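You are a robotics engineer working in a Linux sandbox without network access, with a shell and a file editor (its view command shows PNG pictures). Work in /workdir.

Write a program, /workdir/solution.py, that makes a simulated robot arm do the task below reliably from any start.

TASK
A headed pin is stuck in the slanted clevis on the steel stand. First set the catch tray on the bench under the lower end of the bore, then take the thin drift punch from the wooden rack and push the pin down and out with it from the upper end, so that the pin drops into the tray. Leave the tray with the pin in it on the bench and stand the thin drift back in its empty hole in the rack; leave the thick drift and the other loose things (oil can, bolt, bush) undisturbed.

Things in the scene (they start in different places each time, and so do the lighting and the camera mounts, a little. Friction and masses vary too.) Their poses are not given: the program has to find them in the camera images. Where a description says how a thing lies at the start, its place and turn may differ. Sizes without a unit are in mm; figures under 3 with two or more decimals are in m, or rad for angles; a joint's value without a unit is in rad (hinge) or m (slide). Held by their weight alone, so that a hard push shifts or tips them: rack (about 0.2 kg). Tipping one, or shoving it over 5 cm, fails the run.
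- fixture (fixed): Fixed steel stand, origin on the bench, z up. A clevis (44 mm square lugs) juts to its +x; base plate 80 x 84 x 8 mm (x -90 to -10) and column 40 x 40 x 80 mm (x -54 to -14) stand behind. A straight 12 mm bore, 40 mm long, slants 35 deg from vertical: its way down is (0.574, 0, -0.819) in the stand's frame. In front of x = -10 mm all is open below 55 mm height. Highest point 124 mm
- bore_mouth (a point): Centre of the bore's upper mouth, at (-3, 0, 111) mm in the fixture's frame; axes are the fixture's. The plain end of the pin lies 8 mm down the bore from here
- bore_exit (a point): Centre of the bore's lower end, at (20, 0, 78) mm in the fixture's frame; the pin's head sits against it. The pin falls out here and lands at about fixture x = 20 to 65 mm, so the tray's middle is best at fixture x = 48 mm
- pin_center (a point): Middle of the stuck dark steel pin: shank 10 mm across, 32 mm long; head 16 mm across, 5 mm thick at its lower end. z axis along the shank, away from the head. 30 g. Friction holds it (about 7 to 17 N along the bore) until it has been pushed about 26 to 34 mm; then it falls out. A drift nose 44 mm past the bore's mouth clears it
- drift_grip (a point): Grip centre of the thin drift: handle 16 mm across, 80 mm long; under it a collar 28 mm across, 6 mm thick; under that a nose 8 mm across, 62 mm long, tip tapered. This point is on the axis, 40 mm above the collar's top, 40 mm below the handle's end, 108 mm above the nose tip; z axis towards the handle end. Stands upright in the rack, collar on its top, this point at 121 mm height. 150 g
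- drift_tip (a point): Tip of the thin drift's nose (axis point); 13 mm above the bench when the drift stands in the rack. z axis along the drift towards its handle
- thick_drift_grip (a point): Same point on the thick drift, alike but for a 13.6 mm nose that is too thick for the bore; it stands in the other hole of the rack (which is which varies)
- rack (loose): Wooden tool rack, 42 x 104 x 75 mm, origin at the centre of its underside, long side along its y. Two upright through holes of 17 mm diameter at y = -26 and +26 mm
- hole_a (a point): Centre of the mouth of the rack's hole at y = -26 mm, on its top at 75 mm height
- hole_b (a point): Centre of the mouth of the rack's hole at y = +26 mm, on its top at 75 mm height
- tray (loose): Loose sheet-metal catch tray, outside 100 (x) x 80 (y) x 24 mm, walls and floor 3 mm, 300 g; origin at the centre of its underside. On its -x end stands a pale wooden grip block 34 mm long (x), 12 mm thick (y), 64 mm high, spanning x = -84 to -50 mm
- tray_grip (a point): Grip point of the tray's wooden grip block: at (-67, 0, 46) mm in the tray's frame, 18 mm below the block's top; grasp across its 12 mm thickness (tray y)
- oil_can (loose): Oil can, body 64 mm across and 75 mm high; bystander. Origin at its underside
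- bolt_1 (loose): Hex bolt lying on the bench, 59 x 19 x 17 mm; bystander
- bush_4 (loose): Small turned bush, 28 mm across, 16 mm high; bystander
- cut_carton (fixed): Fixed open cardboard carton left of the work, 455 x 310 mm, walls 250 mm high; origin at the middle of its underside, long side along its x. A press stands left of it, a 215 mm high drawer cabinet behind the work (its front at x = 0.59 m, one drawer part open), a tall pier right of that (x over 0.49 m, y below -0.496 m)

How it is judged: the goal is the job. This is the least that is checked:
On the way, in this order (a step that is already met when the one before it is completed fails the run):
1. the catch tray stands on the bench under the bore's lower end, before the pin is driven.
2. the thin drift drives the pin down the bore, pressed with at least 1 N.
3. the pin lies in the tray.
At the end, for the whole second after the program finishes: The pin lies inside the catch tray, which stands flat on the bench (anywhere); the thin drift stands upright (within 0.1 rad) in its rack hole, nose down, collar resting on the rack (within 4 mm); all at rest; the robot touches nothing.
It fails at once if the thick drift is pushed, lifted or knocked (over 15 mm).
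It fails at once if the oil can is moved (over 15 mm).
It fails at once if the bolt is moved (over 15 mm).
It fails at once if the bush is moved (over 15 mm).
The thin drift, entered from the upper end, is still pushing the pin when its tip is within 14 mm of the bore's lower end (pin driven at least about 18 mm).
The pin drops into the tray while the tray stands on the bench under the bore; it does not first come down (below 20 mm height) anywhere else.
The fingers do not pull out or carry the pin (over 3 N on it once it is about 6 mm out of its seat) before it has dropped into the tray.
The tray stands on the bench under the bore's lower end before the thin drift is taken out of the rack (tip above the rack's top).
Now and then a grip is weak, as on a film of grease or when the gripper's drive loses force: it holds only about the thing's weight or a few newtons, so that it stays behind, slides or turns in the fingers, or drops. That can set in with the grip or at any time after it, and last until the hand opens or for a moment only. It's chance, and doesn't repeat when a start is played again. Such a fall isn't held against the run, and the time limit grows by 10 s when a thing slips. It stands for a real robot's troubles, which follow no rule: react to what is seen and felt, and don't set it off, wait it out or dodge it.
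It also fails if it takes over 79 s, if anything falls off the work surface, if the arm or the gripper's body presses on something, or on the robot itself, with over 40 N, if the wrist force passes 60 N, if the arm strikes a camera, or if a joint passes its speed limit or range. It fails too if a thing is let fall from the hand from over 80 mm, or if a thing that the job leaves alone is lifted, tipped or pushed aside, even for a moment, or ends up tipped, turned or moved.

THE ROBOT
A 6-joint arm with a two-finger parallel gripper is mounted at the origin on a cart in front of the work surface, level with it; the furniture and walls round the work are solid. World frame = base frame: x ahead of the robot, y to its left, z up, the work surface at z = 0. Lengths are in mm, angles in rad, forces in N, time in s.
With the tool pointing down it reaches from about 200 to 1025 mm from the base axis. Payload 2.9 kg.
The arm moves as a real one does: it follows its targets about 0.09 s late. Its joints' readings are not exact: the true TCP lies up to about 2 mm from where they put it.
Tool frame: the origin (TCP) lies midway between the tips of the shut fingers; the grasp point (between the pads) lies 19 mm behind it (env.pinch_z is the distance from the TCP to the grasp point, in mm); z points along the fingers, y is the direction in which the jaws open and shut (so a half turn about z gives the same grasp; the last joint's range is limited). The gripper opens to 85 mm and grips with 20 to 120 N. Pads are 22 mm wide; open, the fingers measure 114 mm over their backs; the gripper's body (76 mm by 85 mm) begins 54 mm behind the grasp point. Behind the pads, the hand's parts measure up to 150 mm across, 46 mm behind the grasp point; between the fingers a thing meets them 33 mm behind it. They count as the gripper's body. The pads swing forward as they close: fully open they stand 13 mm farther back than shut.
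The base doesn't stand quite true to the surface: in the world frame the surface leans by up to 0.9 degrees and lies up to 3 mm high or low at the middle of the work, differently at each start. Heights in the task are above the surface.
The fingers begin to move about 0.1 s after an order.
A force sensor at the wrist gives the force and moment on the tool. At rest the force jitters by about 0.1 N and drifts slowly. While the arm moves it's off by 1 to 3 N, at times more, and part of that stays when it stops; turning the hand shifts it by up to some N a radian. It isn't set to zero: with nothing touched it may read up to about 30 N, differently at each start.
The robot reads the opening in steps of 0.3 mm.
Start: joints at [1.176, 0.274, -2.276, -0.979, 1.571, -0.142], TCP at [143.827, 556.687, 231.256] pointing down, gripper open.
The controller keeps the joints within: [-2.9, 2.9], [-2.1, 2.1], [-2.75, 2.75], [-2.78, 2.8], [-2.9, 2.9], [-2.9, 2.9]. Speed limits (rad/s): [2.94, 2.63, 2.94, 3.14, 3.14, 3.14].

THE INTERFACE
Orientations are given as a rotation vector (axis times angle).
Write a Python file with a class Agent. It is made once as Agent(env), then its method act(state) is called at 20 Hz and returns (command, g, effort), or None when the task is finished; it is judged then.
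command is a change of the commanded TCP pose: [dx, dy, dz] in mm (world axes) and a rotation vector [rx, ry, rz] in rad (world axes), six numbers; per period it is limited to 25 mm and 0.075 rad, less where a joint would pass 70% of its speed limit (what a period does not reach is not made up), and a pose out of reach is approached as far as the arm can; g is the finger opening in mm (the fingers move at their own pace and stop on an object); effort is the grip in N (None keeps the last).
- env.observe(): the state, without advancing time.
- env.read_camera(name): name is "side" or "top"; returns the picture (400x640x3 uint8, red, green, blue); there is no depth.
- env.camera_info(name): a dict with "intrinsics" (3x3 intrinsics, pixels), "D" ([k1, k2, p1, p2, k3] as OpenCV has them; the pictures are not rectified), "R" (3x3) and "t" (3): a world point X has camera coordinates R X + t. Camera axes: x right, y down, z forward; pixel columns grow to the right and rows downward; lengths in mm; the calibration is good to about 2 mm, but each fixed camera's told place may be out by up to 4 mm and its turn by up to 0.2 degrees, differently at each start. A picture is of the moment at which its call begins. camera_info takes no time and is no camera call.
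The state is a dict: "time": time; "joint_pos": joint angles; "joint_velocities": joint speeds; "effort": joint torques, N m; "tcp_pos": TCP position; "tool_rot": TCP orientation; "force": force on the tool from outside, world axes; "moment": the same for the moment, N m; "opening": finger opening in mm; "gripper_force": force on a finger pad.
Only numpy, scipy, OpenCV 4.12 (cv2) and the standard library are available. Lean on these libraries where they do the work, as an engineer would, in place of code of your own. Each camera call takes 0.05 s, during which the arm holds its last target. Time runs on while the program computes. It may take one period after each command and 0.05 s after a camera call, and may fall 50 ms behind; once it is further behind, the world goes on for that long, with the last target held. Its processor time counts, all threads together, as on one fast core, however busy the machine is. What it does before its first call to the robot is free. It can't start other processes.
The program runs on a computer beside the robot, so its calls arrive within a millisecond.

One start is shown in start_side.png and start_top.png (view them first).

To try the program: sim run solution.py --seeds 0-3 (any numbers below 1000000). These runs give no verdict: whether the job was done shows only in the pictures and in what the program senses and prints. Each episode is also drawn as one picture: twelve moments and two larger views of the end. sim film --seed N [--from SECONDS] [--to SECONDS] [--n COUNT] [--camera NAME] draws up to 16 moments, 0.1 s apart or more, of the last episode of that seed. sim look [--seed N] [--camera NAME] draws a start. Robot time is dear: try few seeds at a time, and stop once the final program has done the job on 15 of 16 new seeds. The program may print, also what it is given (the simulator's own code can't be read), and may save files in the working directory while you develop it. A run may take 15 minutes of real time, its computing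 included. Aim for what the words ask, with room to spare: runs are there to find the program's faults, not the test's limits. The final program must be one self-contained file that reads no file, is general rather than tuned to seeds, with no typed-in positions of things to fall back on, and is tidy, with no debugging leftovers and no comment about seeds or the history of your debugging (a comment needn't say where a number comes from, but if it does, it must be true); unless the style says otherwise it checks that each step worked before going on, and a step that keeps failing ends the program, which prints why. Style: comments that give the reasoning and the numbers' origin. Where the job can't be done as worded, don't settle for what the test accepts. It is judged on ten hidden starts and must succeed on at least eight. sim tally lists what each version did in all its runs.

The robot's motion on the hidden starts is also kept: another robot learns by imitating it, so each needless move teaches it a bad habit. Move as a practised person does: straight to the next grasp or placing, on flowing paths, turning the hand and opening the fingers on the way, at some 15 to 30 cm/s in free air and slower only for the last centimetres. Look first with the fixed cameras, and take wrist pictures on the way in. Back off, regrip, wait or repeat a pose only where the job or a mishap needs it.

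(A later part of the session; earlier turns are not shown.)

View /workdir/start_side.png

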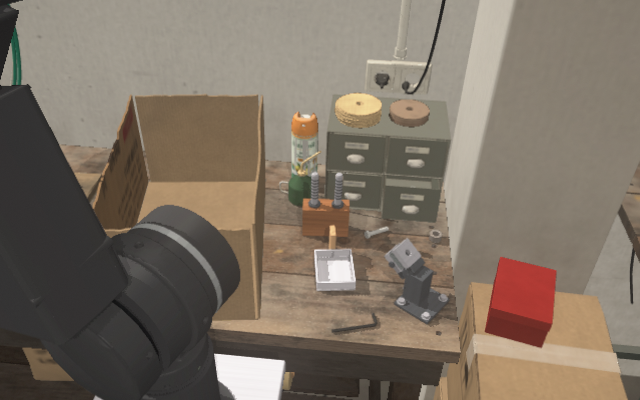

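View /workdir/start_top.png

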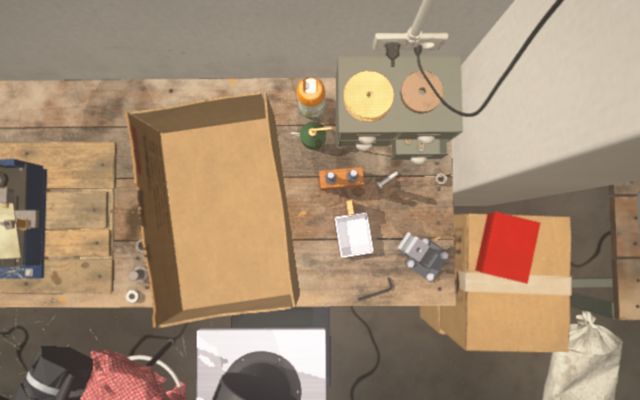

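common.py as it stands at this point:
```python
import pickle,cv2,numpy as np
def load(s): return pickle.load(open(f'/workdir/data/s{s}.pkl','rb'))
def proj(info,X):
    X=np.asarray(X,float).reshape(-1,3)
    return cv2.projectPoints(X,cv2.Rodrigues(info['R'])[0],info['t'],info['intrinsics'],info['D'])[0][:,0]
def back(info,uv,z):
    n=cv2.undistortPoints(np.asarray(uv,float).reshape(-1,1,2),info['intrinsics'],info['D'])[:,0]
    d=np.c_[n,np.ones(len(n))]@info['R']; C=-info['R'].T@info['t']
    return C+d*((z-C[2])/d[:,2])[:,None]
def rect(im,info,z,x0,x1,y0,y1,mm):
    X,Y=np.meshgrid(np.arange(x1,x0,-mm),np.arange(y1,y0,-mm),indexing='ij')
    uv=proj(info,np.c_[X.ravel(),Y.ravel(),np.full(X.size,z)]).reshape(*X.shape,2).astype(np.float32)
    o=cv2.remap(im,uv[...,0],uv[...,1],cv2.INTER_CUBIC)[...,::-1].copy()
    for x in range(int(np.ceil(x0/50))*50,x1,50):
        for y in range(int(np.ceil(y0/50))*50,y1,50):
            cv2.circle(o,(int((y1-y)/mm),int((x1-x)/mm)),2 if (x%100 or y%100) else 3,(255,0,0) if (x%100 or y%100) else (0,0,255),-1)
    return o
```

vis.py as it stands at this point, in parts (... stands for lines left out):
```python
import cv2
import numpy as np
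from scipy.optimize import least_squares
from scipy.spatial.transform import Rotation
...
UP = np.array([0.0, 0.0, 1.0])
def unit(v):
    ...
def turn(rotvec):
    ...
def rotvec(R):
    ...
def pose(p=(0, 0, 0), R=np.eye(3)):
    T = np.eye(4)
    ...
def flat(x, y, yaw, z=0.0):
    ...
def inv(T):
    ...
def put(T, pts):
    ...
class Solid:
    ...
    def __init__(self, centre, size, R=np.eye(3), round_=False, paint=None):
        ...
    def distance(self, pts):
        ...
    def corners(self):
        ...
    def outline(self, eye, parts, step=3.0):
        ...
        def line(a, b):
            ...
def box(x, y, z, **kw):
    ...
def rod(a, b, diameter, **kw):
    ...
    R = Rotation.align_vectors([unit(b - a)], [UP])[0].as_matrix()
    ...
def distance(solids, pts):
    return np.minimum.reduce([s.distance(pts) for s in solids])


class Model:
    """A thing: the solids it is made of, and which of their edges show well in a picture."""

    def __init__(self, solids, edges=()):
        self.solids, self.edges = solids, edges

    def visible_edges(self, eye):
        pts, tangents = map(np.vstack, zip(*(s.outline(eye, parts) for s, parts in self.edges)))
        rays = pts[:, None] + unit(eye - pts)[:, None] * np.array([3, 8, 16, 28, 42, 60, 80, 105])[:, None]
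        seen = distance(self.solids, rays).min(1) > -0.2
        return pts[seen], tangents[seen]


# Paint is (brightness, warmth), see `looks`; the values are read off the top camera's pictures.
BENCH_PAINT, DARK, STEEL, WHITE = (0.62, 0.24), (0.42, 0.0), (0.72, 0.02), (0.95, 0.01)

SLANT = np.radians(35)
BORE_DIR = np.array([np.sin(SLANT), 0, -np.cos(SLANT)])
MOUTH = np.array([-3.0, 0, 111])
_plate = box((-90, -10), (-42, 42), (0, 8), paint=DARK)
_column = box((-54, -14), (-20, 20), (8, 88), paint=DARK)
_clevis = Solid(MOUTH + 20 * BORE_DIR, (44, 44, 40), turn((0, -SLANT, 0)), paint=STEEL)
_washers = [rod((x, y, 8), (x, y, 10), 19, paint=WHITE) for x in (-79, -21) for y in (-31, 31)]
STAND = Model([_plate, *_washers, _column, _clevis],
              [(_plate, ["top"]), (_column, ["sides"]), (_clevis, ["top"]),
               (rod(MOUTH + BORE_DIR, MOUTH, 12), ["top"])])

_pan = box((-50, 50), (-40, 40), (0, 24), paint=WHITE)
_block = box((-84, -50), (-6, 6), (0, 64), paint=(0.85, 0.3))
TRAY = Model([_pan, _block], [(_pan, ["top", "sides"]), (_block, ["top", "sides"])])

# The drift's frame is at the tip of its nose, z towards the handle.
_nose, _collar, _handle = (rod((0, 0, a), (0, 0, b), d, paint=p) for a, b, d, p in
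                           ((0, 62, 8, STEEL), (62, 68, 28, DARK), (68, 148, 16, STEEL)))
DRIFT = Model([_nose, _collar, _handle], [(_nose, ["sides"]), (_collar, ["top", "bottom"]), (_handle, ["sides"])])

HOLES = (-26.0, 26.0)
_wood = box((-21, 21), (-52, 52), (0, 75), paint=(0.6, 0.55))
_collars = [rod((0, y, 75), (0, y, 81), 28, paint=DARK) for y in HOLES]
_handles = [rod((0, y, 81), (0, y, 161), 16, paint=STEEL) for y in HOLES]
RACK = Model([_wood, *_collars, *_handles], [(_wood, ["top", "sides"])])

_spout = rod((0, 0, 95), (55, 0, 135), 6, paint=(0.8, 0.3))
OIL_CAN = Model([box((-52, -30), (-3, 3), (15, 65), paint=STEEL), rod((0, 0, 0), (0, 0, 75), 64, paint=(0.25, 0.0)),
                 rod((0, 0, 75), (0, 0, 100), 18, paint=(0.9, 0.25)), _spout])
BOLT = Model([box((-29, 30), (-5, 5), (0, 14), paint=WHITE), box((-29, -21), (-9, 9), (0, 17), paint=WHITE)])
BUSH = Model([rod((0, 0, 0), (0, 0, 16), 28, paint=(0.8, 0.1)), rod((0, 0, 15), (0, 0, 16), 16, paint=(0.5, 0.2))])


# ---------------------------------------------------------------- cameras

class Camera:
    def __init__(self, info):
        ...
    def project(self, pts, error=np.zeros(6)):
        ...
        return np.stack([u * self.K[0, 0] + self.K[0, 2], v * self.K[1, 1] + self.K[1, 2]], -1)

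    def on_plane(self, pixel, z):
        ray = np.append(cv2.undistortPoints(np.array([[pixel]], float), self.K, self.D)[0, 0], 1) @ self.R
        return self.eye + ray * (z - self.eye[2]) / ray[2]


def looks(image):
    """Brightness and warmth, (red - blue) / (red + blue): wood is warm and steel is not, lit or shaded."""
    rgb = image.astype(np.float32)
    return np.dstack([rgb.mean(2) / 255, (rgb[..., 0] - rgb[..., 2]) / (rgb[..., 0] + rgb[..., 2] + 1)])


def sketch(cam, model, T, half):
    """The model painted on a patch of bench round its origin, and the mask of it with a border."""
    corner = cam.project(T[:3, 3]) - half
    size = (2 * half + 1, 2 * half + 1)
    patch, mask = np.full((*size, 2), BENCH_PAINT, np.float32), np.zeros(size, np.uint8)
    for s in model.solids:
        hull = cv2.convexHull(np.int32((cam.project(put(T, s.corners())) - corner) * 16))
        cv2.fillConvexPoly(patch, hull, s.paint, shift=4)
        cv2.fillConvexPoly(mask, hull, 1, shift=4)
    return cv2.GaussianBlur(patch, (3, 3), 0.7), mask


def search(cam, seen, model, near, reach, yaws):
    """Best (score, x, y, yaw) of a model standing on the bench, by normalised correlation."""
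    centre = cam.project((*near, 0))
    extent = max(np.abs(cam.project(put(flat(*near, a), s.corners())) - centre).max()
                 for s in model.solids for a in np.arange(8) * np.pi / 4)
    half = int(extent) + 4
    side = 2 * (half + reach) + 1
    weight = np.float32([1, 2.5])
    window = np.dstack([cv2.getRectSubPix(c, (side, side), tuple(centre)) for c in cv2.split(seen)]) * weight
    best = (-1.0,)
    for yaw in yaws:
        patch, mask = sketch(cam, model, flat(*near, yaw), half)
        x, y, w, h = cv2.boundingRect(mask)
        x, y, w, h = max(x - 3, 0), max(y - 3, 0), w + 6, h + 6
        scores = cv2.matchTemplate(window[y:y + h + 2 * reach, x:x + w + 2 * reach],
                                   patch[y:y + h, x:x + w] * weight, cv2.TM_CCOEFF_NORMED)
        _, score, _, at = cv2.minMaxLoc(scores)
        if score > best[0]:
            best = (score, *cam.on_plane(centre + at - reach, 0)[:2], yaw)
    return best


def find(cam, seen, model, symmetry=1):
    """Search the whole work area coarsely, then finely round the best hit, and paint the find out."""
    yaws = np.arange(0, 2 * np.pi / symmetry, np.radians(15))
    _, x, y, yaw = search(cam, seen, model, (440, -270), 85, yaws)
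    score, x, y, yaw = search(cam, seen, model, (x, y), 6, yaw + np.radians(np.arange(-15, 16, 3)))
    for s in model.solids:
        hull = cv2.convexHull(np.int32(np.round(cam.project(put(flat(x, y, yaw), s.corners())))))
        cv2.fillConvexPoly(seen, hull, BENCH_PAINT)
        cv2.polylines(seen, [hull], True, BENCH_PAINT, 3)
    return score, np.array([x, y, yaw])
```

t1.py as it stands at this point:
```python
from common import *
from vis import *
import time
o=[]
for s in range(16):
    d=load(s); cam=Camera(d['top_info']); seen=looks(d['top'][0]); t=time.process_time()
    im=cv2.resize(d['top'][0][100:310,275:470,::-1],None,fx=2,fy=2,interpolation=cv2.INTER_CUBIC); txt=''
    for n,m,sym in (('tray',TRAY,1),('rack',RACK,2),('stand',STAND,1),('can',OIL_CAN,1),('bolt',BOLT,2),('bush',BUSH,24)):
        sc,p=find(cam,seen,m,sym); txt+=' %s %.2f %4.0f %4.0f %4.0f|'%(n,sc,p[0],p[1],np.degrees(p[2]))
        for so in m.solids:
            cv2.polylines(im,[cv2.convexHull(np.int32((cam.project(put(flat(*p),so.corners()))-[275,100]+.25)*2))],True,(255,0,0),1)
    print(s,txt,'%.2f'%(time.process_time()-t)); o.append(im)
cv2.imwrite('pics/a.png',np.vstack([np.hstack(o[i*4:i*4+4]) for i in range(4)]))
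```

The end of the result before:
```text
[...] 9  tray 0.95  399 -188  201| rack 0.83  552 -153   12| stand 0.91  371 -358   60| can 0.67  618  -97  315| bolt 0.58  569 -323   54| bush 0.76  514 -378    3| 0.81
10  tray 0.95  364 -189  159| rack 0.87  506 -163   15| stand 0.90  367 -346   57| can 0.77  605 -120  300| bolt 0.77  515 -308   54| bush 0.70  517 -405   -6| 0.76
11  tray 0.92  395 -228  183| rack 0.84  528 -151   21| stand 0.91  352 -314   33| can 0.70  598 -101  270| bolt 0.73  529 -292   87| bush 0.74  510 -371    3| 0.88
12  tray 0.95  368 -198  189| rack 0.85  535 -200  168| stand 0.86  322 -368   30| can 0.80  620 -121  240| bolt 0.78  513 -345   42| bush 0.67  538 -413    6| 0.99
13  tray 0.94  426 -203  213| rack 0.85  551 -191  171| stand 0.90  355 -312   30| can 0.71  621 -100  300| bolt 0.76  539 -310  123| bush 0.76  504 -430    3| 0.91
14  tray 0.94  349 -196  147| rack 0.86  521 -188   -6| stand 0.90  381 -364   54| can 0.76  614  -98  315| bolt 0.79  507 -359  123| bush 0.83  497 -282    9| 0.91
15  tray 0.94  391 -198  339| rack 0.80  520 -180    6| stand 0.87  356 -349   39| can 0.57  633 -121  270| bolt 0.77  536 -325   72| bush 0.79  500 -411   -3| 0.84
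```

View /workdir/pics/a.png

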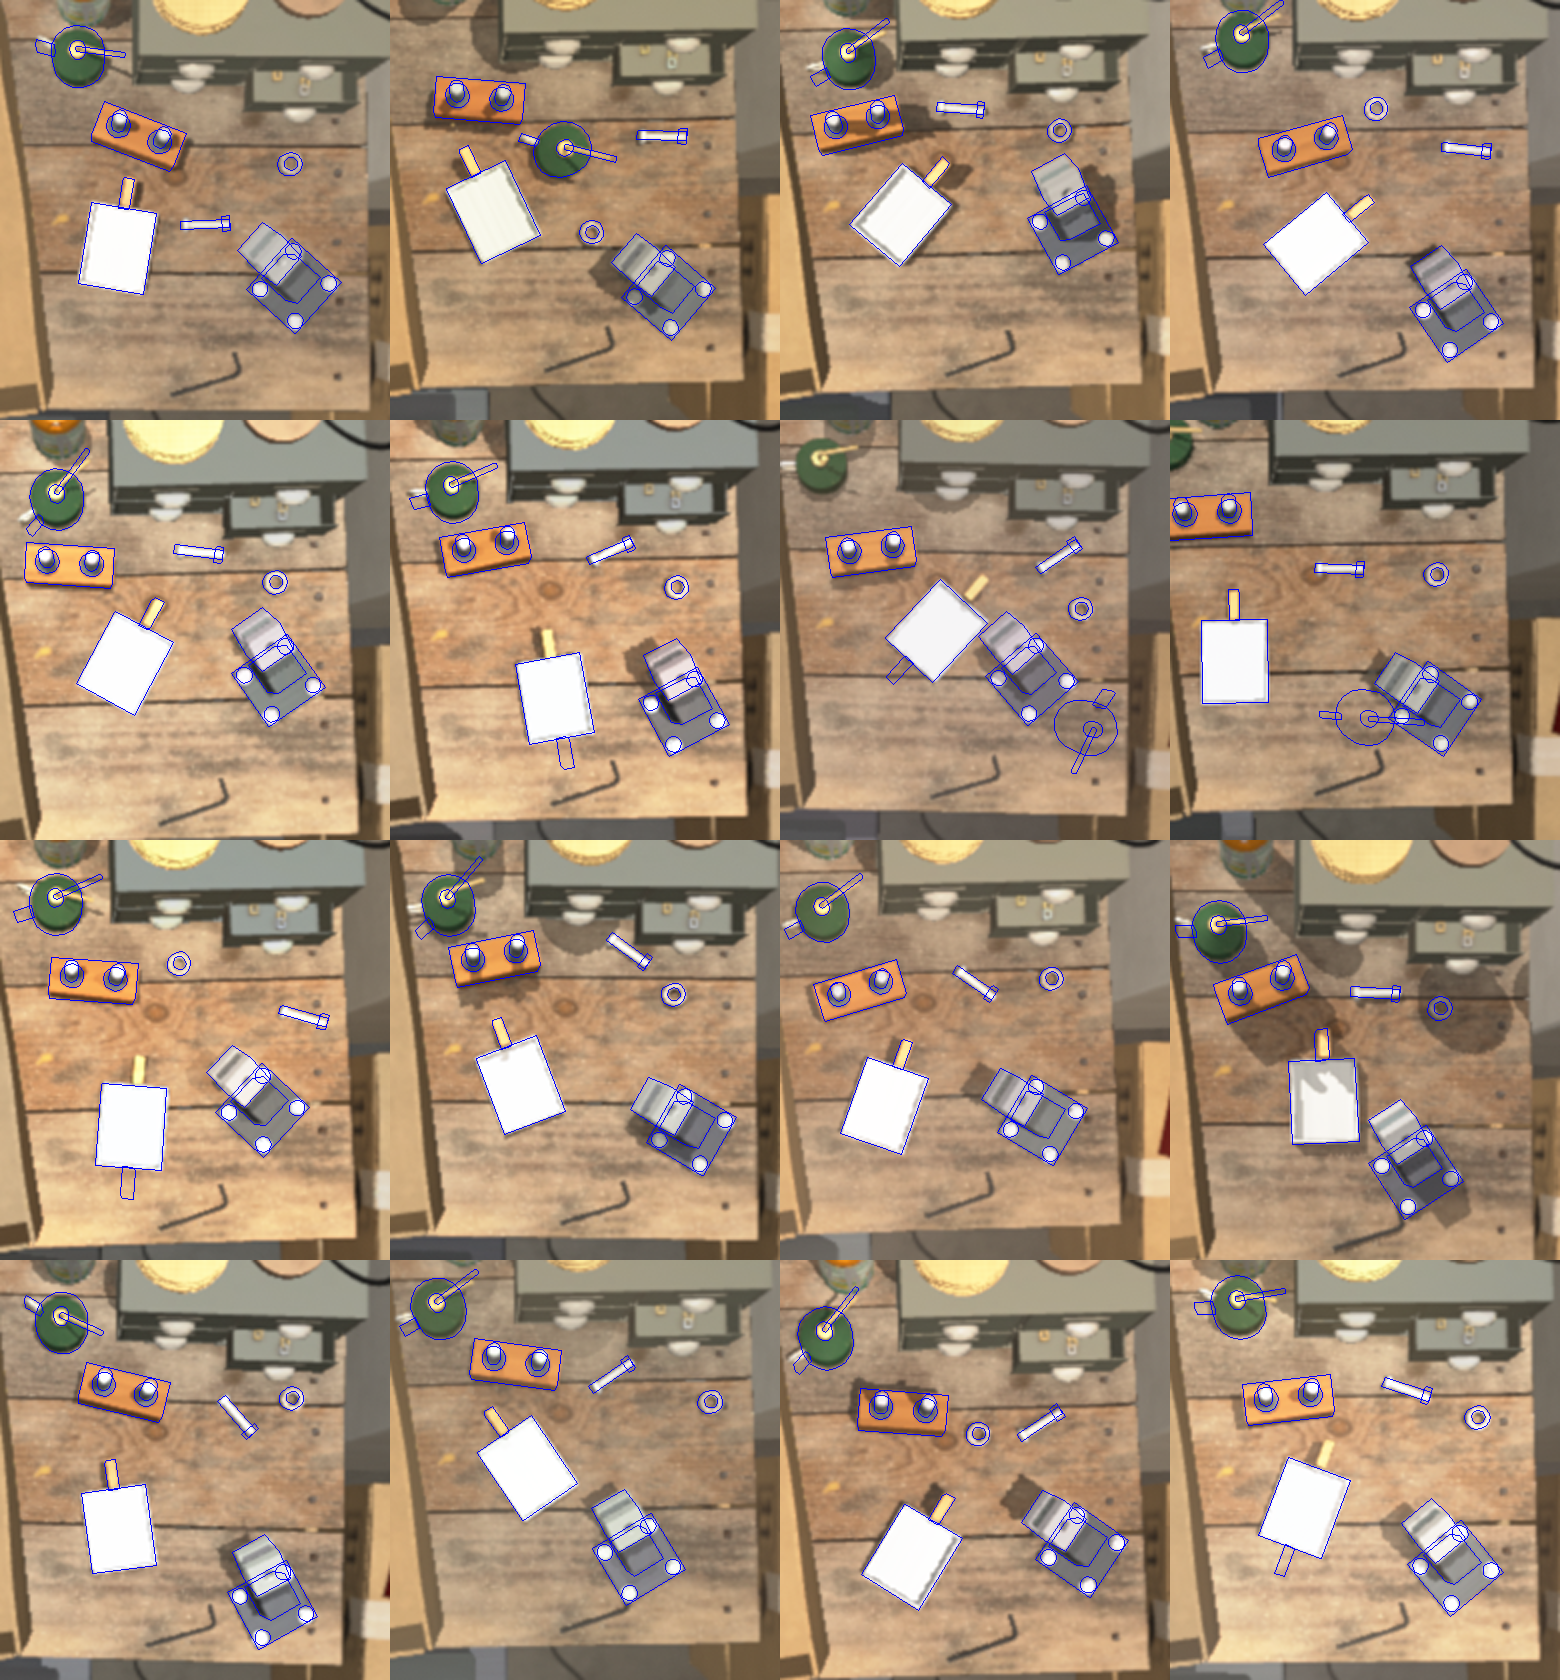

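```bash
cd /workdir; python3 - <<'E'
s=open('vis.py').read()
a=s.index('def looks(');
s=s[:a]+'''def looks(image):
    """Brightness, warmth and greenness. The last two are colour ratios, so shadows hardly change
    them: wood is warm, steel is not, and only the oil can is green."""
    r, g, b = cv2.split(image.astype(np.float32))
    return np.dstack([(r + g + b) / 765, (r - b) / (r + b + 1), (2 * g - r - b) / (2 * g + r + b + 1)])


def search(cam, seen, model, near, reach, yaws, shrink=1):
    """Best (score, x, y, yaw) of a model standing on the bench within `reach` pixels of `near`.
    The model is painted as the camera would see it there and matched by normalised correlation."""
    weight = np.float32([1, 2.5, 2.5])
    corners = [s.corners() for s in model.solids]
    best = (-1.0,)
    for yaw in yaws:
        hulls = [cam.project(put(flat(*near, yaw), c)) / shrink for c in corners]
        low = np.floor(np.vstack(hulls).min(0)).astype(int) - 3
        w, h = np.ceil(np.vstack(hulls).max(0)).astype(int) + 4 - low
        patch = np.full((h, w, 3), BENCH_PAINT, np.float32)
        for s, hull in zip(model.solids, hulls):
            cv2.fillConvexPoly(patch, cv2.convexHull(np.int32((hull - low) * 16)), s.paint, shift=4)
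        r = reach // shrink
        start = np.maximum(low - r, 0)
        window = seen[start[1]:low[1] + h + r, start[0]:low[0] + w + r]
        scores = cv2.matchTemplate(window * weight, cv2.GaussianBlur(patch, (3, 3), 0.7) * weight,
                                   cv2.TM_CCOEFF_NORMED)
        _, score, _, at = cv2.minMaxLoc(scores)
        if score > best[0]:
            pixel = cam.project((*near, 0)) + (start + at - low) * shrink
            best = (score, *cam.on_plane(pixel, 0)[:2], yaw)
    return best


def find(cam, seen, model, near=WORK_MIDDLE, reach=100):
    """Score and (x, y, yaw) of a model: a wide search at half resolution, then a fine one round the
    hit, either way round. The find is painted out of `seen`, so that no other thing claims it."""
    step = np.radians(15)
    _, x, y, yaw = search(cam, cv2.pyrDown(seen), model, near, reach, np.arange(0, model.period, step), 2)
    yaws = [yaw + flip + d for flip in np.arange(0, model.period, np.pi) for d in step * np.linspace(-1, 1, 9)]
    score, x, y, yaw = search(cam, seen, model, (x, y), 6, yaws)
    for s in model.solids:
        hull = cv2.convexHull(np.int32(np.round(cam.project(put(flat(x, y, yaw), s.corners())))))
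        cv2.fillConvexPoly(seen, hull, BENCH_PAINT)
        cv2.polylines(seen, [hull], True, BENCH_PAINT, 3)
    return score, np.array([x, y, yaw])


def edge_strength(image, pixels, normals, offsets):
    """Colour step across each edge point, at each offset (pixels) along its normal."""
    tangents = normals[:, ::-1] * (1, -1)
    steps = 0
    for along in (-0.7, 0.7):
        for across in (-0.6, 0.6):
            at = (pixels + along * tangents)[:, None] + normals[:, None] * (offsets + across)[:, None]
            steps = steps + np.sign(across) * cv2.remap(image, at.astype(np.float32), None, cv2.INTER_LINEAR)
    return np.linalg.norm(steps, axis=2) / 2


class Scene:
    """Everything the pictures tell: one least-squares estimate of the things' poses, the bench's
    height and lean and the two cameras' errors, from model edges matched to picture edges."""

    def __init__(self, cameras):
        self.cameras, self.value, self.prior, self.sigma = cameras, {}, {}, {}
        self.sightings = {}
        # The spreads are a little over half of the limits that the task states.
        for name in cameras:
            self.add(name, np.zeros(6), [2.3] * 3 + [0.002] * 3)
        self.add("bench", np.zeros(3), [2, 0.008, 0.008])

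    def add(self, name, value, sigma=(20, 20, 0.3)):
        self.value[name], self.prior[name] = np.array(value, float), np.array(value, float)
        self.sigma[name] = np.array(sigma, float)

    def forget(self, name):
        self.sightings = {k: s for k, s in self.sightings.items() if k[0] != name}

    def bench(self):
        """The bench's frame: the world frame, leaned and lifted about the middle of the work."""
        z, *lean = self.value["bench"]
        R, middle = turn((*lean, 0)), np.array([*WORK_MIDDLE, 0])
        return pose(middle - R @ middle + z * UP, R)

    def pose(self, name):
        return self.bench() @ flat(*self.value[name])

    def pixels(self, view, pts):
        return self.cameras[view].project(pts, self.value[view])

    def sight(self, name, view, image, model, where, reach=0, hidden=None):
        """Match the edges of `model`, posed at where(), to a picture. With `reach`, the outline is
        first slid by up to that many pixels onto its best place. Returns the share of edges found."""
        T, eye = where(), self.cameras[view].eye
        pts, tangents = model.visible_edges(put(inv(T), eye))
        if hidden is not None:
            clear = ~hidden(eye, put(T, pts))
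            pts, tangents = pts[clear], tangents[clear]
        self.sightings.pop((name, view), None)
        if len(pts) < 8:
            return 0.0
        pixels = self.pixels(view, put(T, pts))
        normals = unit(self.pixels(view, put(T, pts + tangents)) - pixels + 1e-9)[:, ::-1] * (1, -1)
        if reach:
            offsets = np.arange(-1.5 * reach, 1.5 * reach + 0.1, 0.5)
            # The root keeps a few glaring edges from outvoting many faint ones.
            strength = np.sqrt(edge_strength(image, pixels, normals, offsets))
            shifts = np.mgrid[-reach:reach + 0.1:0.5, -reach:reach + 0.1:0.5].reshape(2, -1).T
            index = np.rint((shifts @ normals.T - offsets[0]) * 2).astype(int)
            pixels = pixels + shifts[strength[np.arange(len(pts)), index].sum(1).argmax()]
        offsets = np.arange(-2, 2.1, 0.25)
        strength = edge_strength(image, pixels, normals, offsets)
        peak = (strength * np.exp(-offsets ** 2 / 4.5)).argmax(1)
        # The edge lies at the centre of the colour step's peak.
        top = strength[np.arange(len(pts)), peak]
        weights = np.maximum(strength - 0.7 * top[:, None], 0) * (np.abs(offsets - offsets[peak, None]) <= 1)
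        found = (top > 7) & (np.abs(offsets[peak]) < 1.6)
        across = (weights @ offsets) / (weights.sum(1) + 1e-9) + (pixels * normals).sum(1)
        if found.sum() >= 8:
            self.sightings[name, view] = (where, pts[found], normals[found], across[found])
        return found.mean()

    def misfit(self, key):
        where, pts, normals, across = self.sightings[key]
        return (self.pixels(key[1], put(where(), pts)) * normals).sum(1) - across

    def solve(self, names, things=None):
        """Adjust the named unknowns to the sightings (of `things` only, if given)."""
        keys = [k for k in self.sightings if things is None or k[0] in things]
        cuts = np.cumsum([len(self.value[n]) for n in names])[:-1]
        prior, sigma, now = (np.concatenate([d[n] for n in names]) for d in (self.prior, self.sigma, self.value))

        def residuals(x):
            self.value.update(zip(names, np.split(prior + x * sigma, cuts)))
            if not keys:
                return x
            # A false edge is given less say: beyond 0.4 pixel, its cost grows only as a logarithm.
            e = np.concatenate([self.misfit(k) for k in keys]) / 0.4
            return np.r_[x, 0.6 * np.sign(e) * np.sqrt(np.log1p(e * e))]

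        residuals(least_squares(residuals, (now - prior) / sigma, method="lm", ftol=1e-3,
                                max_nfev=5 * (len(now) + 1)).x)
'''
s=s.replace('''    def __init__(self, solids, edges=()):
        self.solids, self.edges = solids, edges''','''    def __init__(self, solids, edges=(), period=2 * np.pi):
        self.solids, self.edges, self.period = solids, edges, period''')
s=s.replace('''BENCH_PAINT, DARK, STEEL, WHITE = (0.62, 0.24), (0.42, 0.0), (0.72, 0.02), (0.95, 0.01)''','''BENCH_PAINT, DARK, STEEL, WHITE = (0.62, 0.24, 0), (0.42, 0, 0), (0.72, 0.02, 0), (0.95, 0.01, 0)
WORK_MIDDLE = (450, -260)''')
for a,b in (('(0.85, 0.3)','(0.85, 0.3, 0)'),('(0.6, 0.55)','(0.6, 0.55, 0)'),('(0.8, 0.3)','(0.8, 0.3, 0)'),('(0.25, 0.0)','(0.25, 0, 0.25)'),('(0.9, 0.25)','(0.9, 0.25, 0)'),('(0.8, 0.1)','(0.8, 0.1, 0)'),('(0.5, 0.2))])','(0.5, 0.2, 0))], period=0.1)')): s=s.replace(a,b)
s=s.replace('[(_wood, ["top", "sides"])])','[(_wood, ["top", "sides"])], np.pi)')
s=s.replace('''BOLT = Model([box((-29, 30), (-5, 5), (0, 14), paint=WHITE), box((-29, -21), (-9, 9), (0, 17), paint=WHITE)])''','''BOLT = Model([box((-30, 30), (-5, 5), (0, 17), paint=WHITE)], period=np.pi)''')
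open('vis.py','w').write(s)
E
cat > t1.py <<'E'
from common import *
from vis import *
import time,sys
np.set_printoptions(precision=2,suppress=True,linewidth=200)
o=[];o2=[];res={}
for s in range(16):
    d=load(s); cams={c:Camera(d[c+'_info']) for c in('top','side')};cam=cams['top']; seen=looks(d['top'][0]); t=time.process_time()
    txt=''; S=Scene(cams); M=dict(tray=TRAY,rack=RACK,stand=STAND,can=OIL_CAN,bolt=BOLT,bush=BUSH)
    for n,m in M.items():
        sc,p=find(cam,seen,m); txt+=' %s %.2f %4.0f %4.0f %4.0f|'%(n,sc,p[0],p[1],np.degrees(p[2])); S.add(n,p)
    t1=time.process_time()
    ims={c:d[c][0].astype(np.float32) for c in cams}
    for reach in (7,0):
        sh=[S.sight(n,c,ims[c],M[n],lambda n=n:S.pose(n),reach) for n in('tray','rack','stand') for c in cams]
        S.solve(['top','side','bench','tray','rack','stand'])
    print(s,txt,'%.2f %.2f'%(t1-t,time.process_time()-t1)); 
    print('   ',np.array(sh),np.array([np.median(abs(S.misfit(k))) for k in S.sightings]),S.value['bench']*[1,57,57],S.value['top']*[1,1,1,57,57,57],S.value['side']*[1,1,1,57,57,57])
    res[s]=dict(S.value)
    for c,box_,oo in (('top',(275,110,470,310),o),('side',(265,140,465,340),o2)):
        k=4;im=cv2.resize(d[c][0][box_[1]:box_[3],box_[0]:box_[2],::-1],None,fx=k,fy=k,interpolation=cv2.INTER_CUBIC)
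        for key,(wh,pts,n,a) in S.sightings.items():
            if key[1]!=c: continue
            e=S.misfit(key)
            for u,ee in zip(S.pixels(c,put(wh(),pts)),e):
                cv2.circle(im,tuple(np.int32((u-box_[:2]+.5)*k)),1,(255,0,0) if abs(ee)<.4 else (0,0,255),-1)
        oo.append(im)
pickle.dump(res,open('data/res.pkl','wb'))
cv2.imwrite('pics/a.png',np.vstack([np.hstack([o[i],o2[i]]) for i in (0,11)]))
E
python3 t1.py
```

View /workdir/pics/a.png

```text
0  tray 0.94  405 -173  169| rack 0.86  539 -198  161| stand 0.91  393 -356   45| can 0.76  635 -125  270| bolt 0.90  435 -282   90| bush 0.72  510 -387   -4| 0.60 0.44
    [1.   0.97 1.   0.97 0.96 0.86] [0.26 0.2  0.19 0.12 0.41 0.24] [ 0.65  0.56 -0.11] [-0.77 -0.16 -2.72  0.07  0.03  0.06] [ 0.86  0.11  1.86 -0.12 -0.09  0.01]
1  tray 0.88  417 -175  202| rack 0.86  551 -161   -7| stand 0.89  347 -352   49| can 0.86  490 -258  255| bolt 0.80  507 -385   86| bush 0.65  390 -296   -7| 0.56 0.37
    [1.   0.97 1.   0.91 0.99 0.85] [0.26 0.18 0.19 0.15 0.3  0.28] [ 0.6  -0.17  0.36] [ 1.02 -2.05 -1.43 -0.05 -0.1   0.1 ] [-1.09  2.23  0.63 -0.03  0.05 -0.07]
2  tray 0.92  427 -189  139| rack 0.84  540 -139   11| stand 0.89  446 -381   26| can 0.75  619 -131  300| bolt 0.79  559 -269   86| bush 0.69  527 -391   -4| 0.53 0.53
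    [1.   1.   1.   1.   0.97 0.94] [0.25 0.23 0.26 0.12 0.42 0.32] [ 1.04  0.62 -0.72] [ 0.17  1.06 -2.61  0.03  0.01  0.08] [-0.12 -1.13  1.24 -0.03 -0.11 -0.07]
3  tray 0.93  391 -219  128| rack 0.85  506 -206   15| stand 0.89  339 -365   34| can 0.73  639 -132   75| bolt 0.83  503 -409   82| bush 0.69  558 -297    0| 0.59 0.39
    [1.   0.97 1.   0.91 0.99 0.83] [0.2  0.22 0.24 0.12 0.3  0.22] [-0.47  0.11 -0.9 ] [-0.44  0.27 -1.03 -0.01  0.03  0.  ] [ 0.41 -0.29  1.66  0.01 -0.03  0.01]
4  tray 0.94  417 -202  150| rack 0.82  536 -139   -4| stand 0.89  432 -366   30| can 0.74  619 -126   68| bolt 0.80  551 -299   86| bush 0.66  510 -392   -4| 0.59 0.38
    [1.   0.99 1.   0.94 0.99 0.89] [0.23 0.23 0.35 0.15 0.33 0.22] [ 1.77 -0.06  0.23] [ 0.24 -1.15 -2.59 -0.04 -0.01  0.15] [-0.27  1.19  0.25  0.02 -0.06 -0.08]
5  tray 0.94  355 -245  368| rack 0.81  538 -163    7| stand 0.87  377 -386   26| can 0.73  613 -124   71| bolt 0.78  540 -323  116| bush 0.76  493 -402  -11| 0.59 0.39
    [0.85 0.73 1.   1.   0.97 0.98] [0.34 0.31 0.19 0.12 0.38 0.21] [ 1.36  0.61 -0.46] [-1.14 -0.77 -0.9   0.07 -0.02  0.11] [ 1.22  0.82 -0.9   0.02 -0.08 -0.03]
6  tray 0.89  432 -245  499| rack 0.84  526 -162    7| stand 0.88  411 -334   41| can 0.69  632  -99  289| bolt 0.80  529 -398  124| bush 0.78  464 -426   -4| 0.61 0.41
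    [1.   0.98 1.   0.98 0.98 0.87] [0.22 0.2  0.12 0.14 0.55 0.23] [2.51 0.27 0.06] [-0.09  0.3  -2.32 -0.01  0.05 -0.01] [ 0.08 -0.34 -1.    0.06 -0.04  0.03]
7  tray 0.94  390 -145  180| rack 0.81  564 -116    4| stand 0.90  357 -347   56| can 0.65  655  -67  274| bolt 0.86  502 -276   90| bush 0.77  492 -395    4| 0.59 0.42
    [1.   0.95 1.   1.   1.   0.86] [0.29 0.26 0.14 0.21 0.29 0.31] [ 0.17  0.57 -0.44] [-0.85  0.59  0.05  0.05  0.01  0.02] [ 0.97 -0.64 -0.28  0.   -0.06 -0.01]
8  tray 0.95  352 -209  172| rack 0.85  528 -167  172| stand 0.91  400 -338   45| can 0.78  626 -127  251| bolt 0.83  481 -430   71| bush 0.64  551 -276  -11| 0.56 0.47
    [1.   0.98 1.   1.   0.99 0.86] [0.31 0.22 0.25 0.1  0.37 0.2 ] [ 1.51 -0.03  0.1 ] [ 0.04 -1.37 -2.35 -0.01 -0.05  0.02] [-0.06  1.48  0.35 -0.    0.06 -0.01]
9  tray 0.94  399 -188  202| rack 0.81  553 -154   11| stand 0.90  371 -358   60| can 0.71  621  -94   75| bolt 0.60  569 -320   56| bush 0.74  514 -378    0| 0.58 0.40
    [1.   0.95 1.   1.   1.   0.86] [0.27 0.24 0.14 0.15 0.52 0.33] [ 0.94 -0.19  0.27] [-1.63  0.65 -2.43  0.13  0.07  0.03] [ 1.8  -0.74  1.18 -0.15 -0.09 -0.01]
10  tray 0.94  366 -189  158| rack 0.85  506 -163   15| stand 0.90  367 -346   56| can 0.80  604 -120  300| bolt 0.79  515 -308   52| bush 0.68  517 -405   -4| 0.64 0.45
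    [1.   0.9  1.   0.99 1.   0.91] [0.34 0.19 0.13 0.08 0.3  0.23] [1.26 0.5  0.49] [-0.31  0.72 -1.78  0.01 -0.    0.08] [ 0.35 -0.78  0.12 -0.04 -0.09 -0.06]
11  tray 0.91  396 -228  180| rack 0.80  526 -151   19| stand 0.91  353 -314   34| can 0.76  598 -100  266| bolt 0.78  530 -292   90| bush 0.74  511 -371   -4| 0.63 0.43
    [1.   1.   0.99 0.89 0.98 0.82] [0.33 0.15 0.14 0.1  0.38 0.35] [ 0.04 -0.4  -0.33] [ 1.62  0.6   0.9  -0.07  0.06  0.07] [-1.8  -0.66 -0.96  0.1  -0.08 -0.05]
12  tray 0.94  368 -199  191| rack 0.84  535 -200  169| stand 0.85  322 -368   30| can 0.81  620 -119  244| bolt 0.79  513 -345   45| bush 0.41  404 -256  -15| 0.59 0.45
    [1.   0.98 1.   0.87 0.99 0.85] [0.31 0.31 0.14 0.15 0.42 0.25] [ 1.61 -0.49 -0.79] [-0.39 -0.19 -2.17  0.07  0.01  0.14] [ 0.47  0.17  0.04 -0.01 -0.08 -0.12]
13  tray 0.94  426 -203  214| rack 0.86  551 -190  172| stand 0.89  355 -312   30| can 0.76  621  -99  300| bolt 0.79  541 -312  124| bush 0.76  504 -430  -15| 0.59 0.39
    [1.   0.98 1.   0.88 0.99 0.89] [0.33 0.22 0.11 0.16 0.4  0.27] [ 0.74 -0.14  0.12] [-0.83 -0.82 -1.61  0.06  0.01  0.09] [ 0.89  0.89  0.63 -0.07 -0.06 -0.03]
14  tray 0.93  348 -196  146| rack 0.84  521 -188   -4| stand 0.89  381 -364   52| can 0.78  614  -98  315| bolt 0.83  507 -358  120| bush 0.79  497 -281  -11| 0.63 0.45
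    [1.   0.91 1.   0.99 0.98 0.94] [0.35 0.2  0.2  0.17 0.32 0.32] [ 1.33 -0.18 -0.32] [ 0.37 -0.56 -3.15 -0.01 -0.03 -0.03] [-0.41  0.6   1.39 -0.03  0.07  0.  ]
15  tray 0.94  392 -198  341| rack 0.78  520 -180    7| stand 0.86  356 -349   38| can 0.70  636 -123  255| bolt 0.79  536 -325   67| bush 0.79  501 -410   -4| 0.60 0.41
    [0.87 0.77 1.   0.99 0.97 0.91] [0.22 0.19 0.19 0.14 0.41 0.26] [ 0.46  0.64 -0.41] [-0.93 -0.21 -2.75  0.06 -0.03 -0.04] [ 1.03  0.22  2.14 -0.1   0.03  0.04]
```

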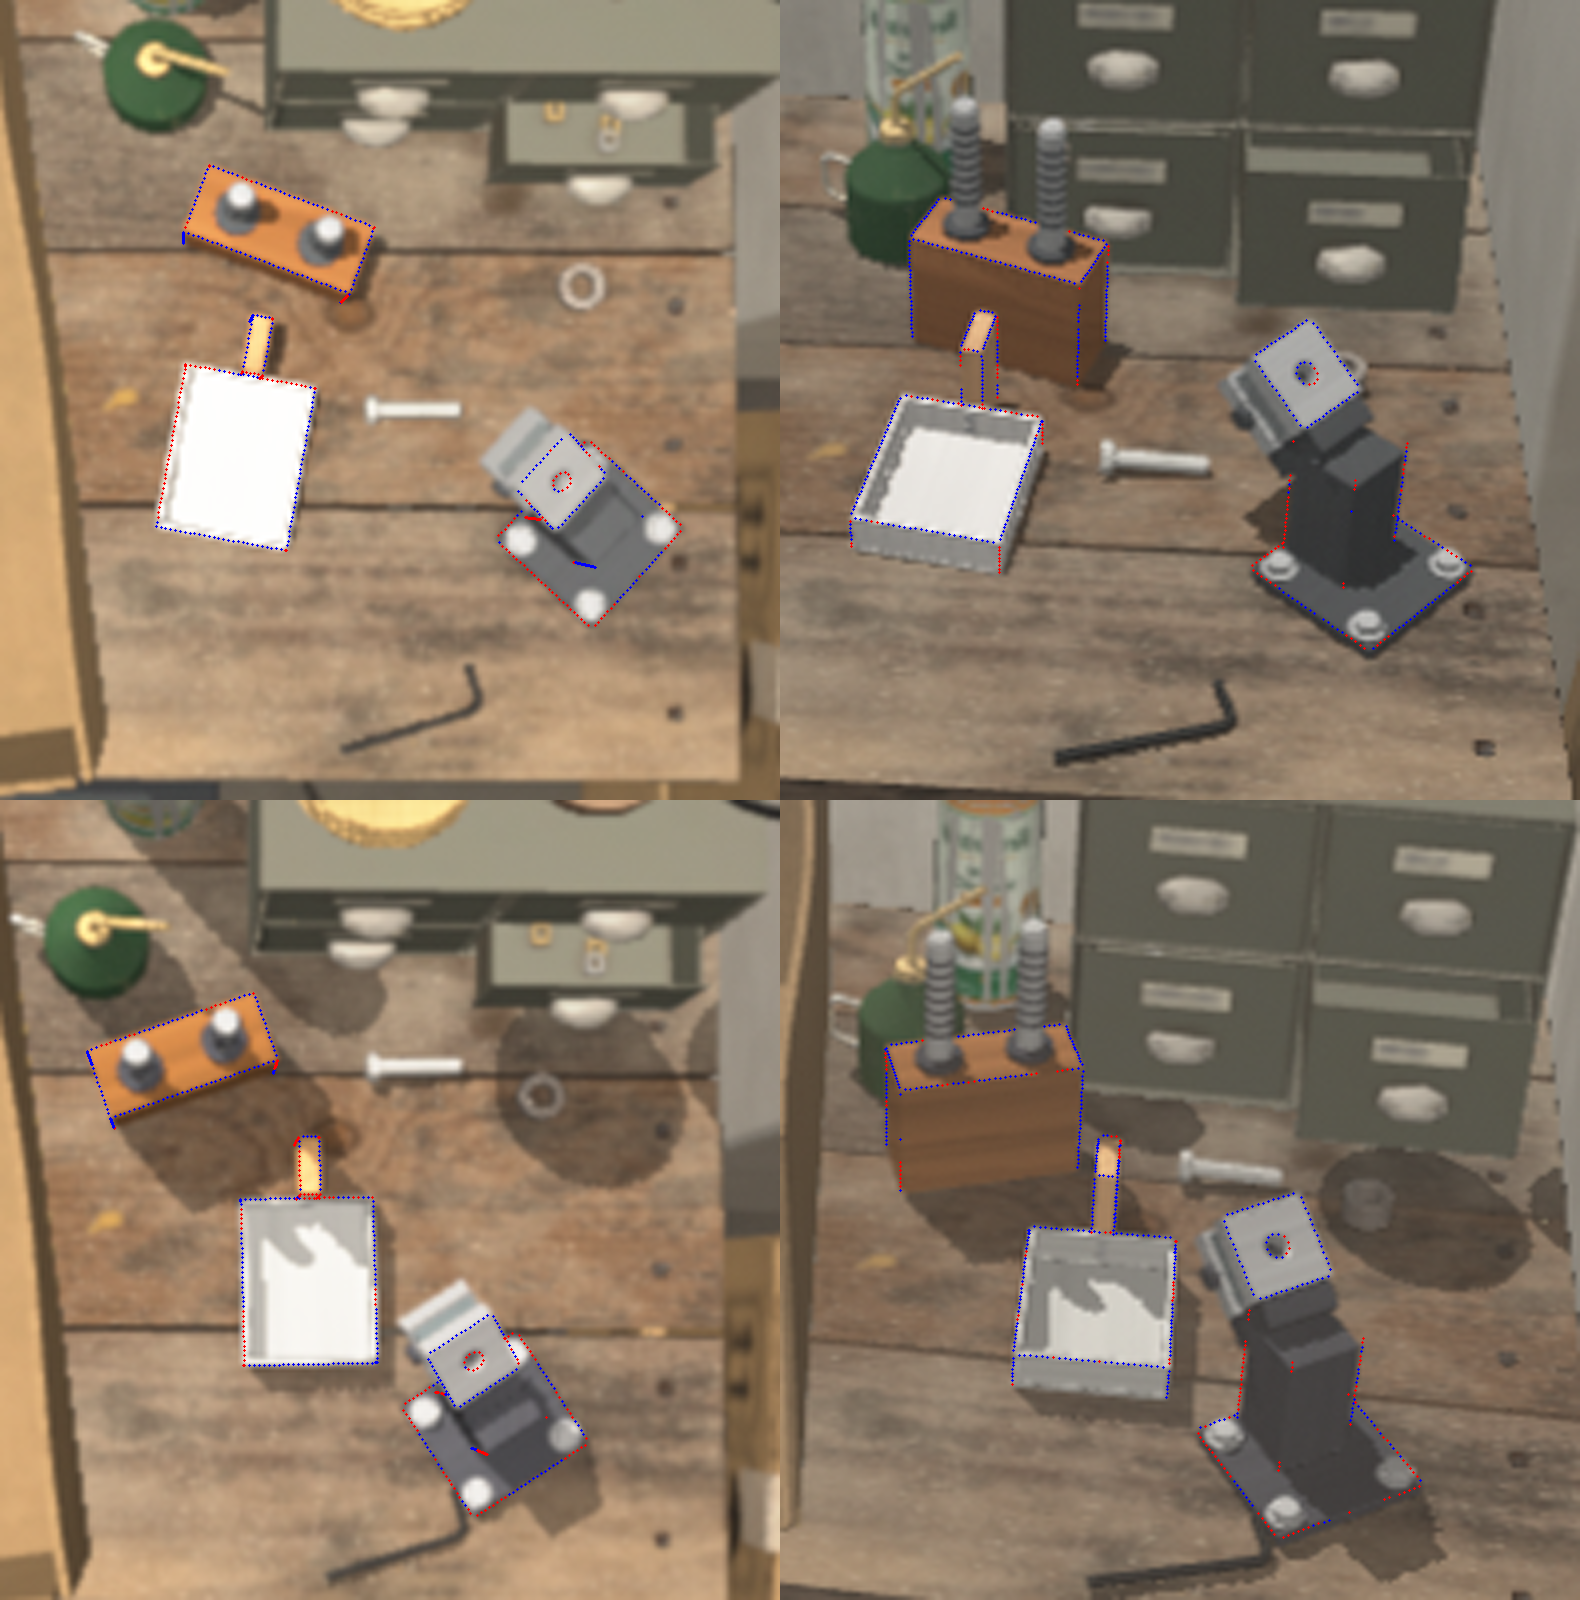

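```bash
cd /workdir; cat > t2.py <<'E'
from common import *
from vis import *
res=pickle.load(open('data/res.pkl','rb'))
s=1;d=load(s);o=[]
for c in('top','side'):
    u,v=proj(d[c+'_info'],[490,-258,70])[0].astype(int)-40
    print(c,u,v)
    o.append(cv2.resize(d[c][0][v:v+80,u:u+80,::-1],None,fx=10,fy=10,interpolation=cv2.INTER_CUBIC))
a=np.hstack(o)
b=rect(d['top'][0],d['top_info'],250,150,750,-540,260,.75)
c=rect(d['side'][0],d['side_info'],250,150,750,-140,260,.75)
b=np.hstack([b,c])[:,:1600]
cv2.imwrite('pics/a.png',np.vstack([a,np.pad(b,((0,0),(0,1600-b.shape[1]),(0,0)))]))
E
python3 t2.py
```

View /workdir/pics/a.png

```text
top 321 133
side 305 167
```

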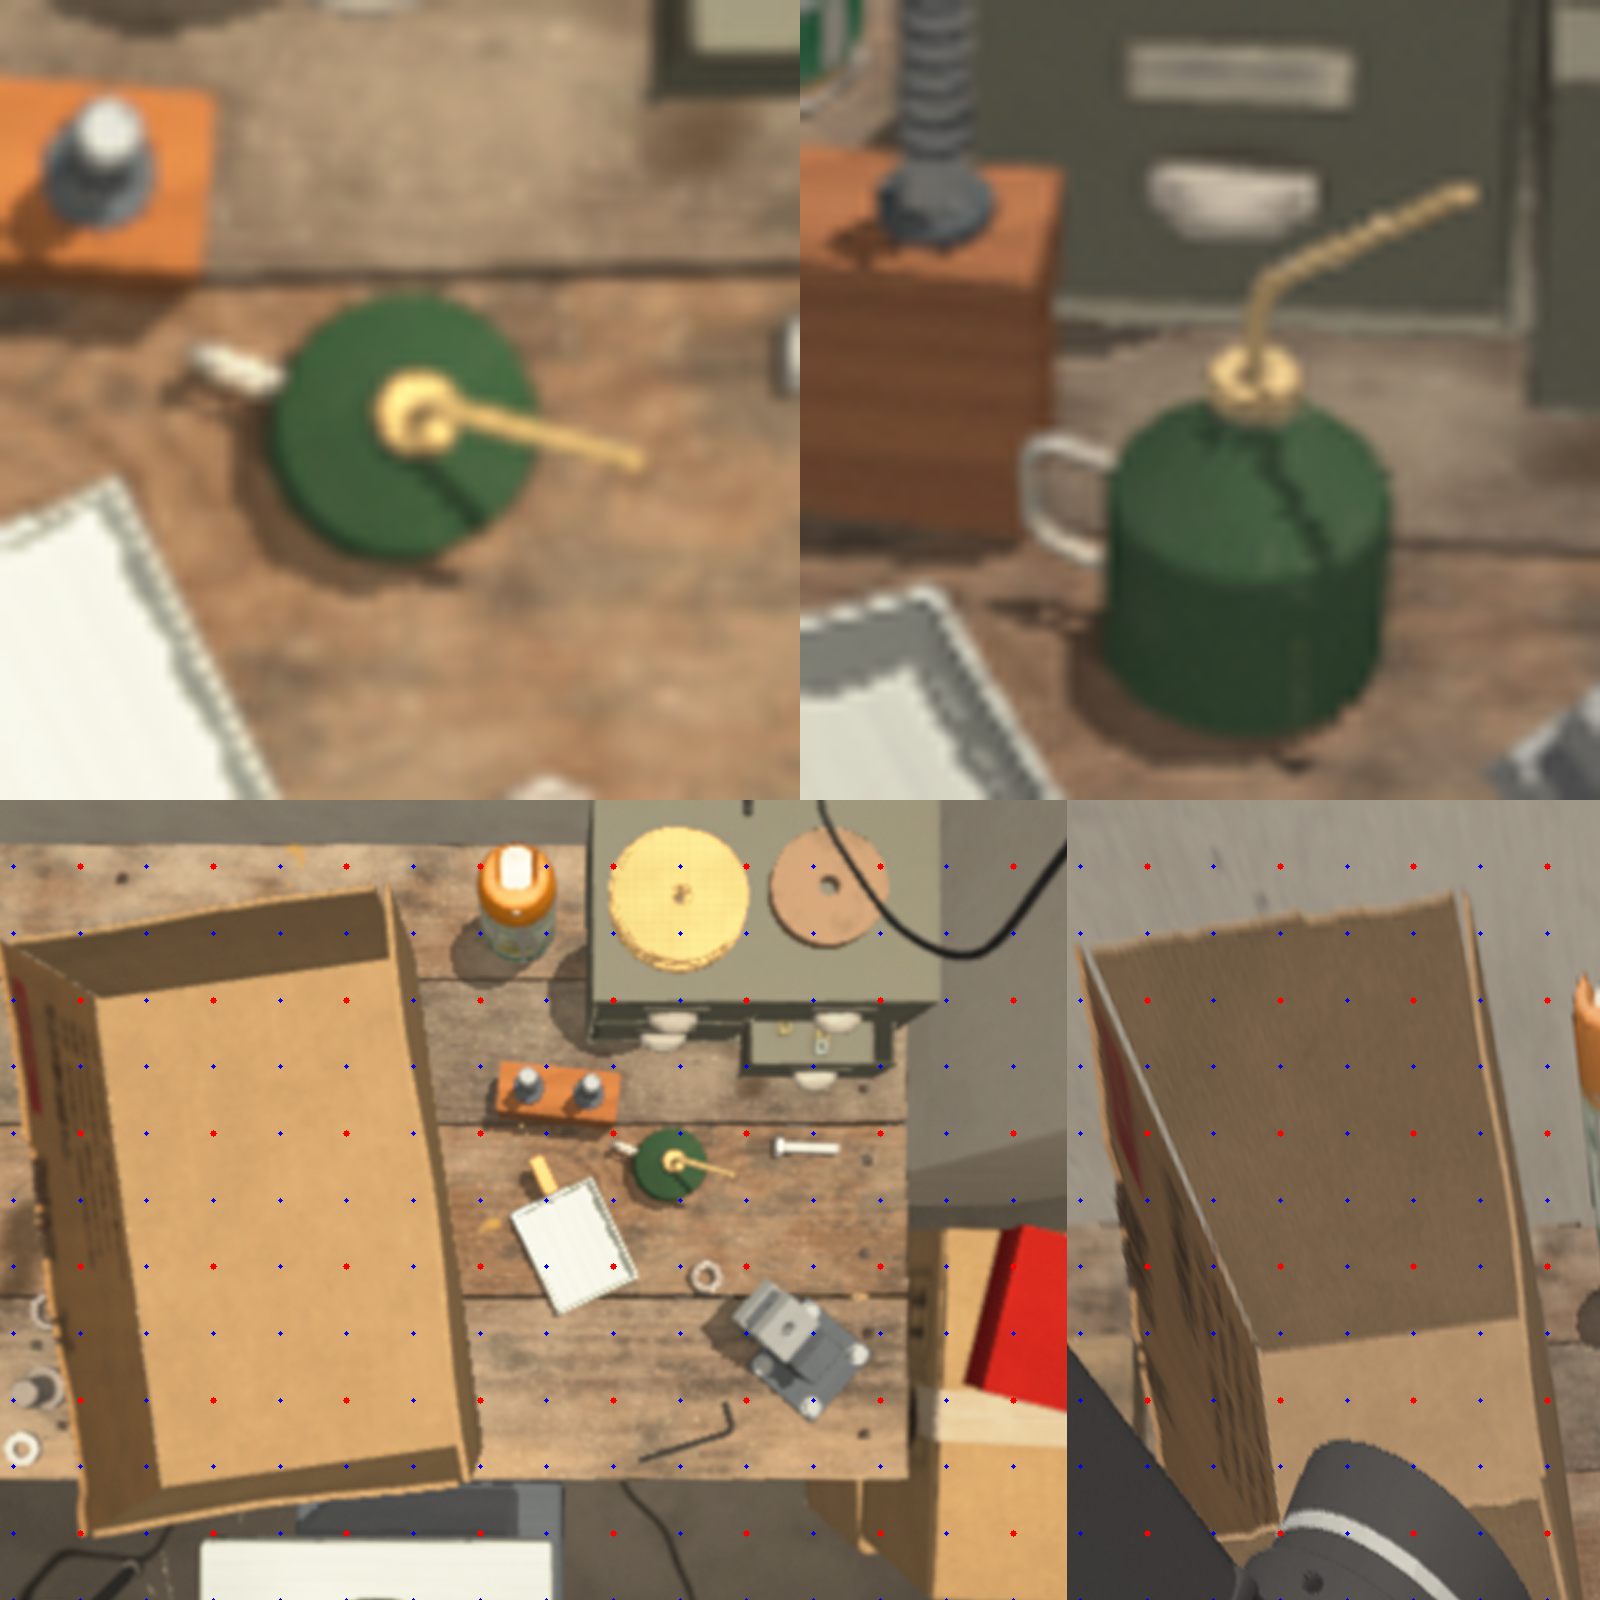

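```bash
cd /workdir; cat > t2.py <<'E'
from common import *
from vis import *
res=pickle.load(open('data/res.pkl','rb'))
d=load(1);S=Scene({c:Camera(d[c+'_info']) for c in('top','side')});S.value.update(res[1])
def tri(a,b):
    r=least_squares(lambda X:np.r_[S.pixels('top',X)-a,S.pixels('side',X)-b],[490,-260,80]);return r.x.round(),r.fun.round(1)
f=lambda a,b:tri(np.array(a)/10+[320.5,132.5],(np.array(b)-[800,0])/10+[304.5,166.5])
print(f((642,461),(1477,193)),f((418,411),(1255,372)),f((192,353),(1025,450)),S.value['can'])
E
python3 t2.py
python3 - <<'E'
s=open('/workdir/vis.py').read()
s=s.replace('(-20, 20), (8, 88), paint','(-20, 20), (0, 80), paint')
s=s.replace('[(_plate, ["top"]), (_column, ["sides"]), (_clevis, ["top"]),\n               (rod(MOUTH + BORE_DIR, MOUTH, 12), ["top"])])','[(_plate, ["top", "bottom"]), (_column, ["top", "sides"]), (_clevis, ["top"])])')
s=s.replace('''        seen = distance(self.solids, rays).min(1) > -0.2
''','''        # An edge seen nearly end-on is too short in the picture to be placed.
        seen = (distance(self.solids, rays).min(1) > -0.2) & (np.abs((tangents * unit(eye - pts)).sum(1)) < 0.9)
''')
open('/workdir/vis.py','w').write(s)
E
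cat > t3.py <<'E'
from common import *
from vis import *
np.set_printoptions(precision=2,suppress=True,linewidth=200)
res=pickle.load(open('data/res.pkl','rb'))
M=dict(tray=TRAY,rack=RACK,stand=STAND)
for gam in (1,1.5,2.2):
  A=[]
  for s in range(15):
    if s==5: continue
    d=load(s); cams={c:Camera(d[c+'_info']) for c in('top','side')}; S=Scene(cams)
    for n in M: S.add(n,res[s][n])
    S.value.update(res[s])
    ims={c:(255*(d[c][0]/255)**gam).astype(np.float32) for c in cams}
    for reach in (0,0):
        sh=[S.sight(n,c,ims[c],M[n],lambda n=n:S.pose(n),reach) for n in M for c in cams]
        S.solve(['top','side','bench','tray','rack','stand'])
    A.append(np.r_[[np.median(abs(S.misfit(k))) for k in S.sightings],S.value['bench'][0],S.value['top'][:3],S.value['side'][:3]])
  print(gam,np.mean(A,0))
E
python3 t3.py
```

```text
(array([ 476., -308.,  146.]), array([ 0.3, -0. , -0.3,  0. ])) (array([ 492., -264.,   81.]), array([ 0.2, -0. , -0.2,  0. ])) (array([ 510., -213.,   40.]), array([ 0.2, -0. , -0.2,  0. ])) [ 489.67550538 -258.3965226     4.45058959]
1 [ 0.23  0.22  0.13  0.14  0.49  0.23  1.43 -0.25  0.04 -2.61  0.25 -0.04  0.71]
1.5 [ 0.21  0.21  0.11  0.12  0.51  0.22  1.05 -0.21  0.08 -2.    0.2  -0.09  0.62]
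2.2 [ 0.18  0.19  0.1   0.13  0.54  0.2   0.48 -0.17  0.17 -1.11  0.16 -0.17  0.47]
```

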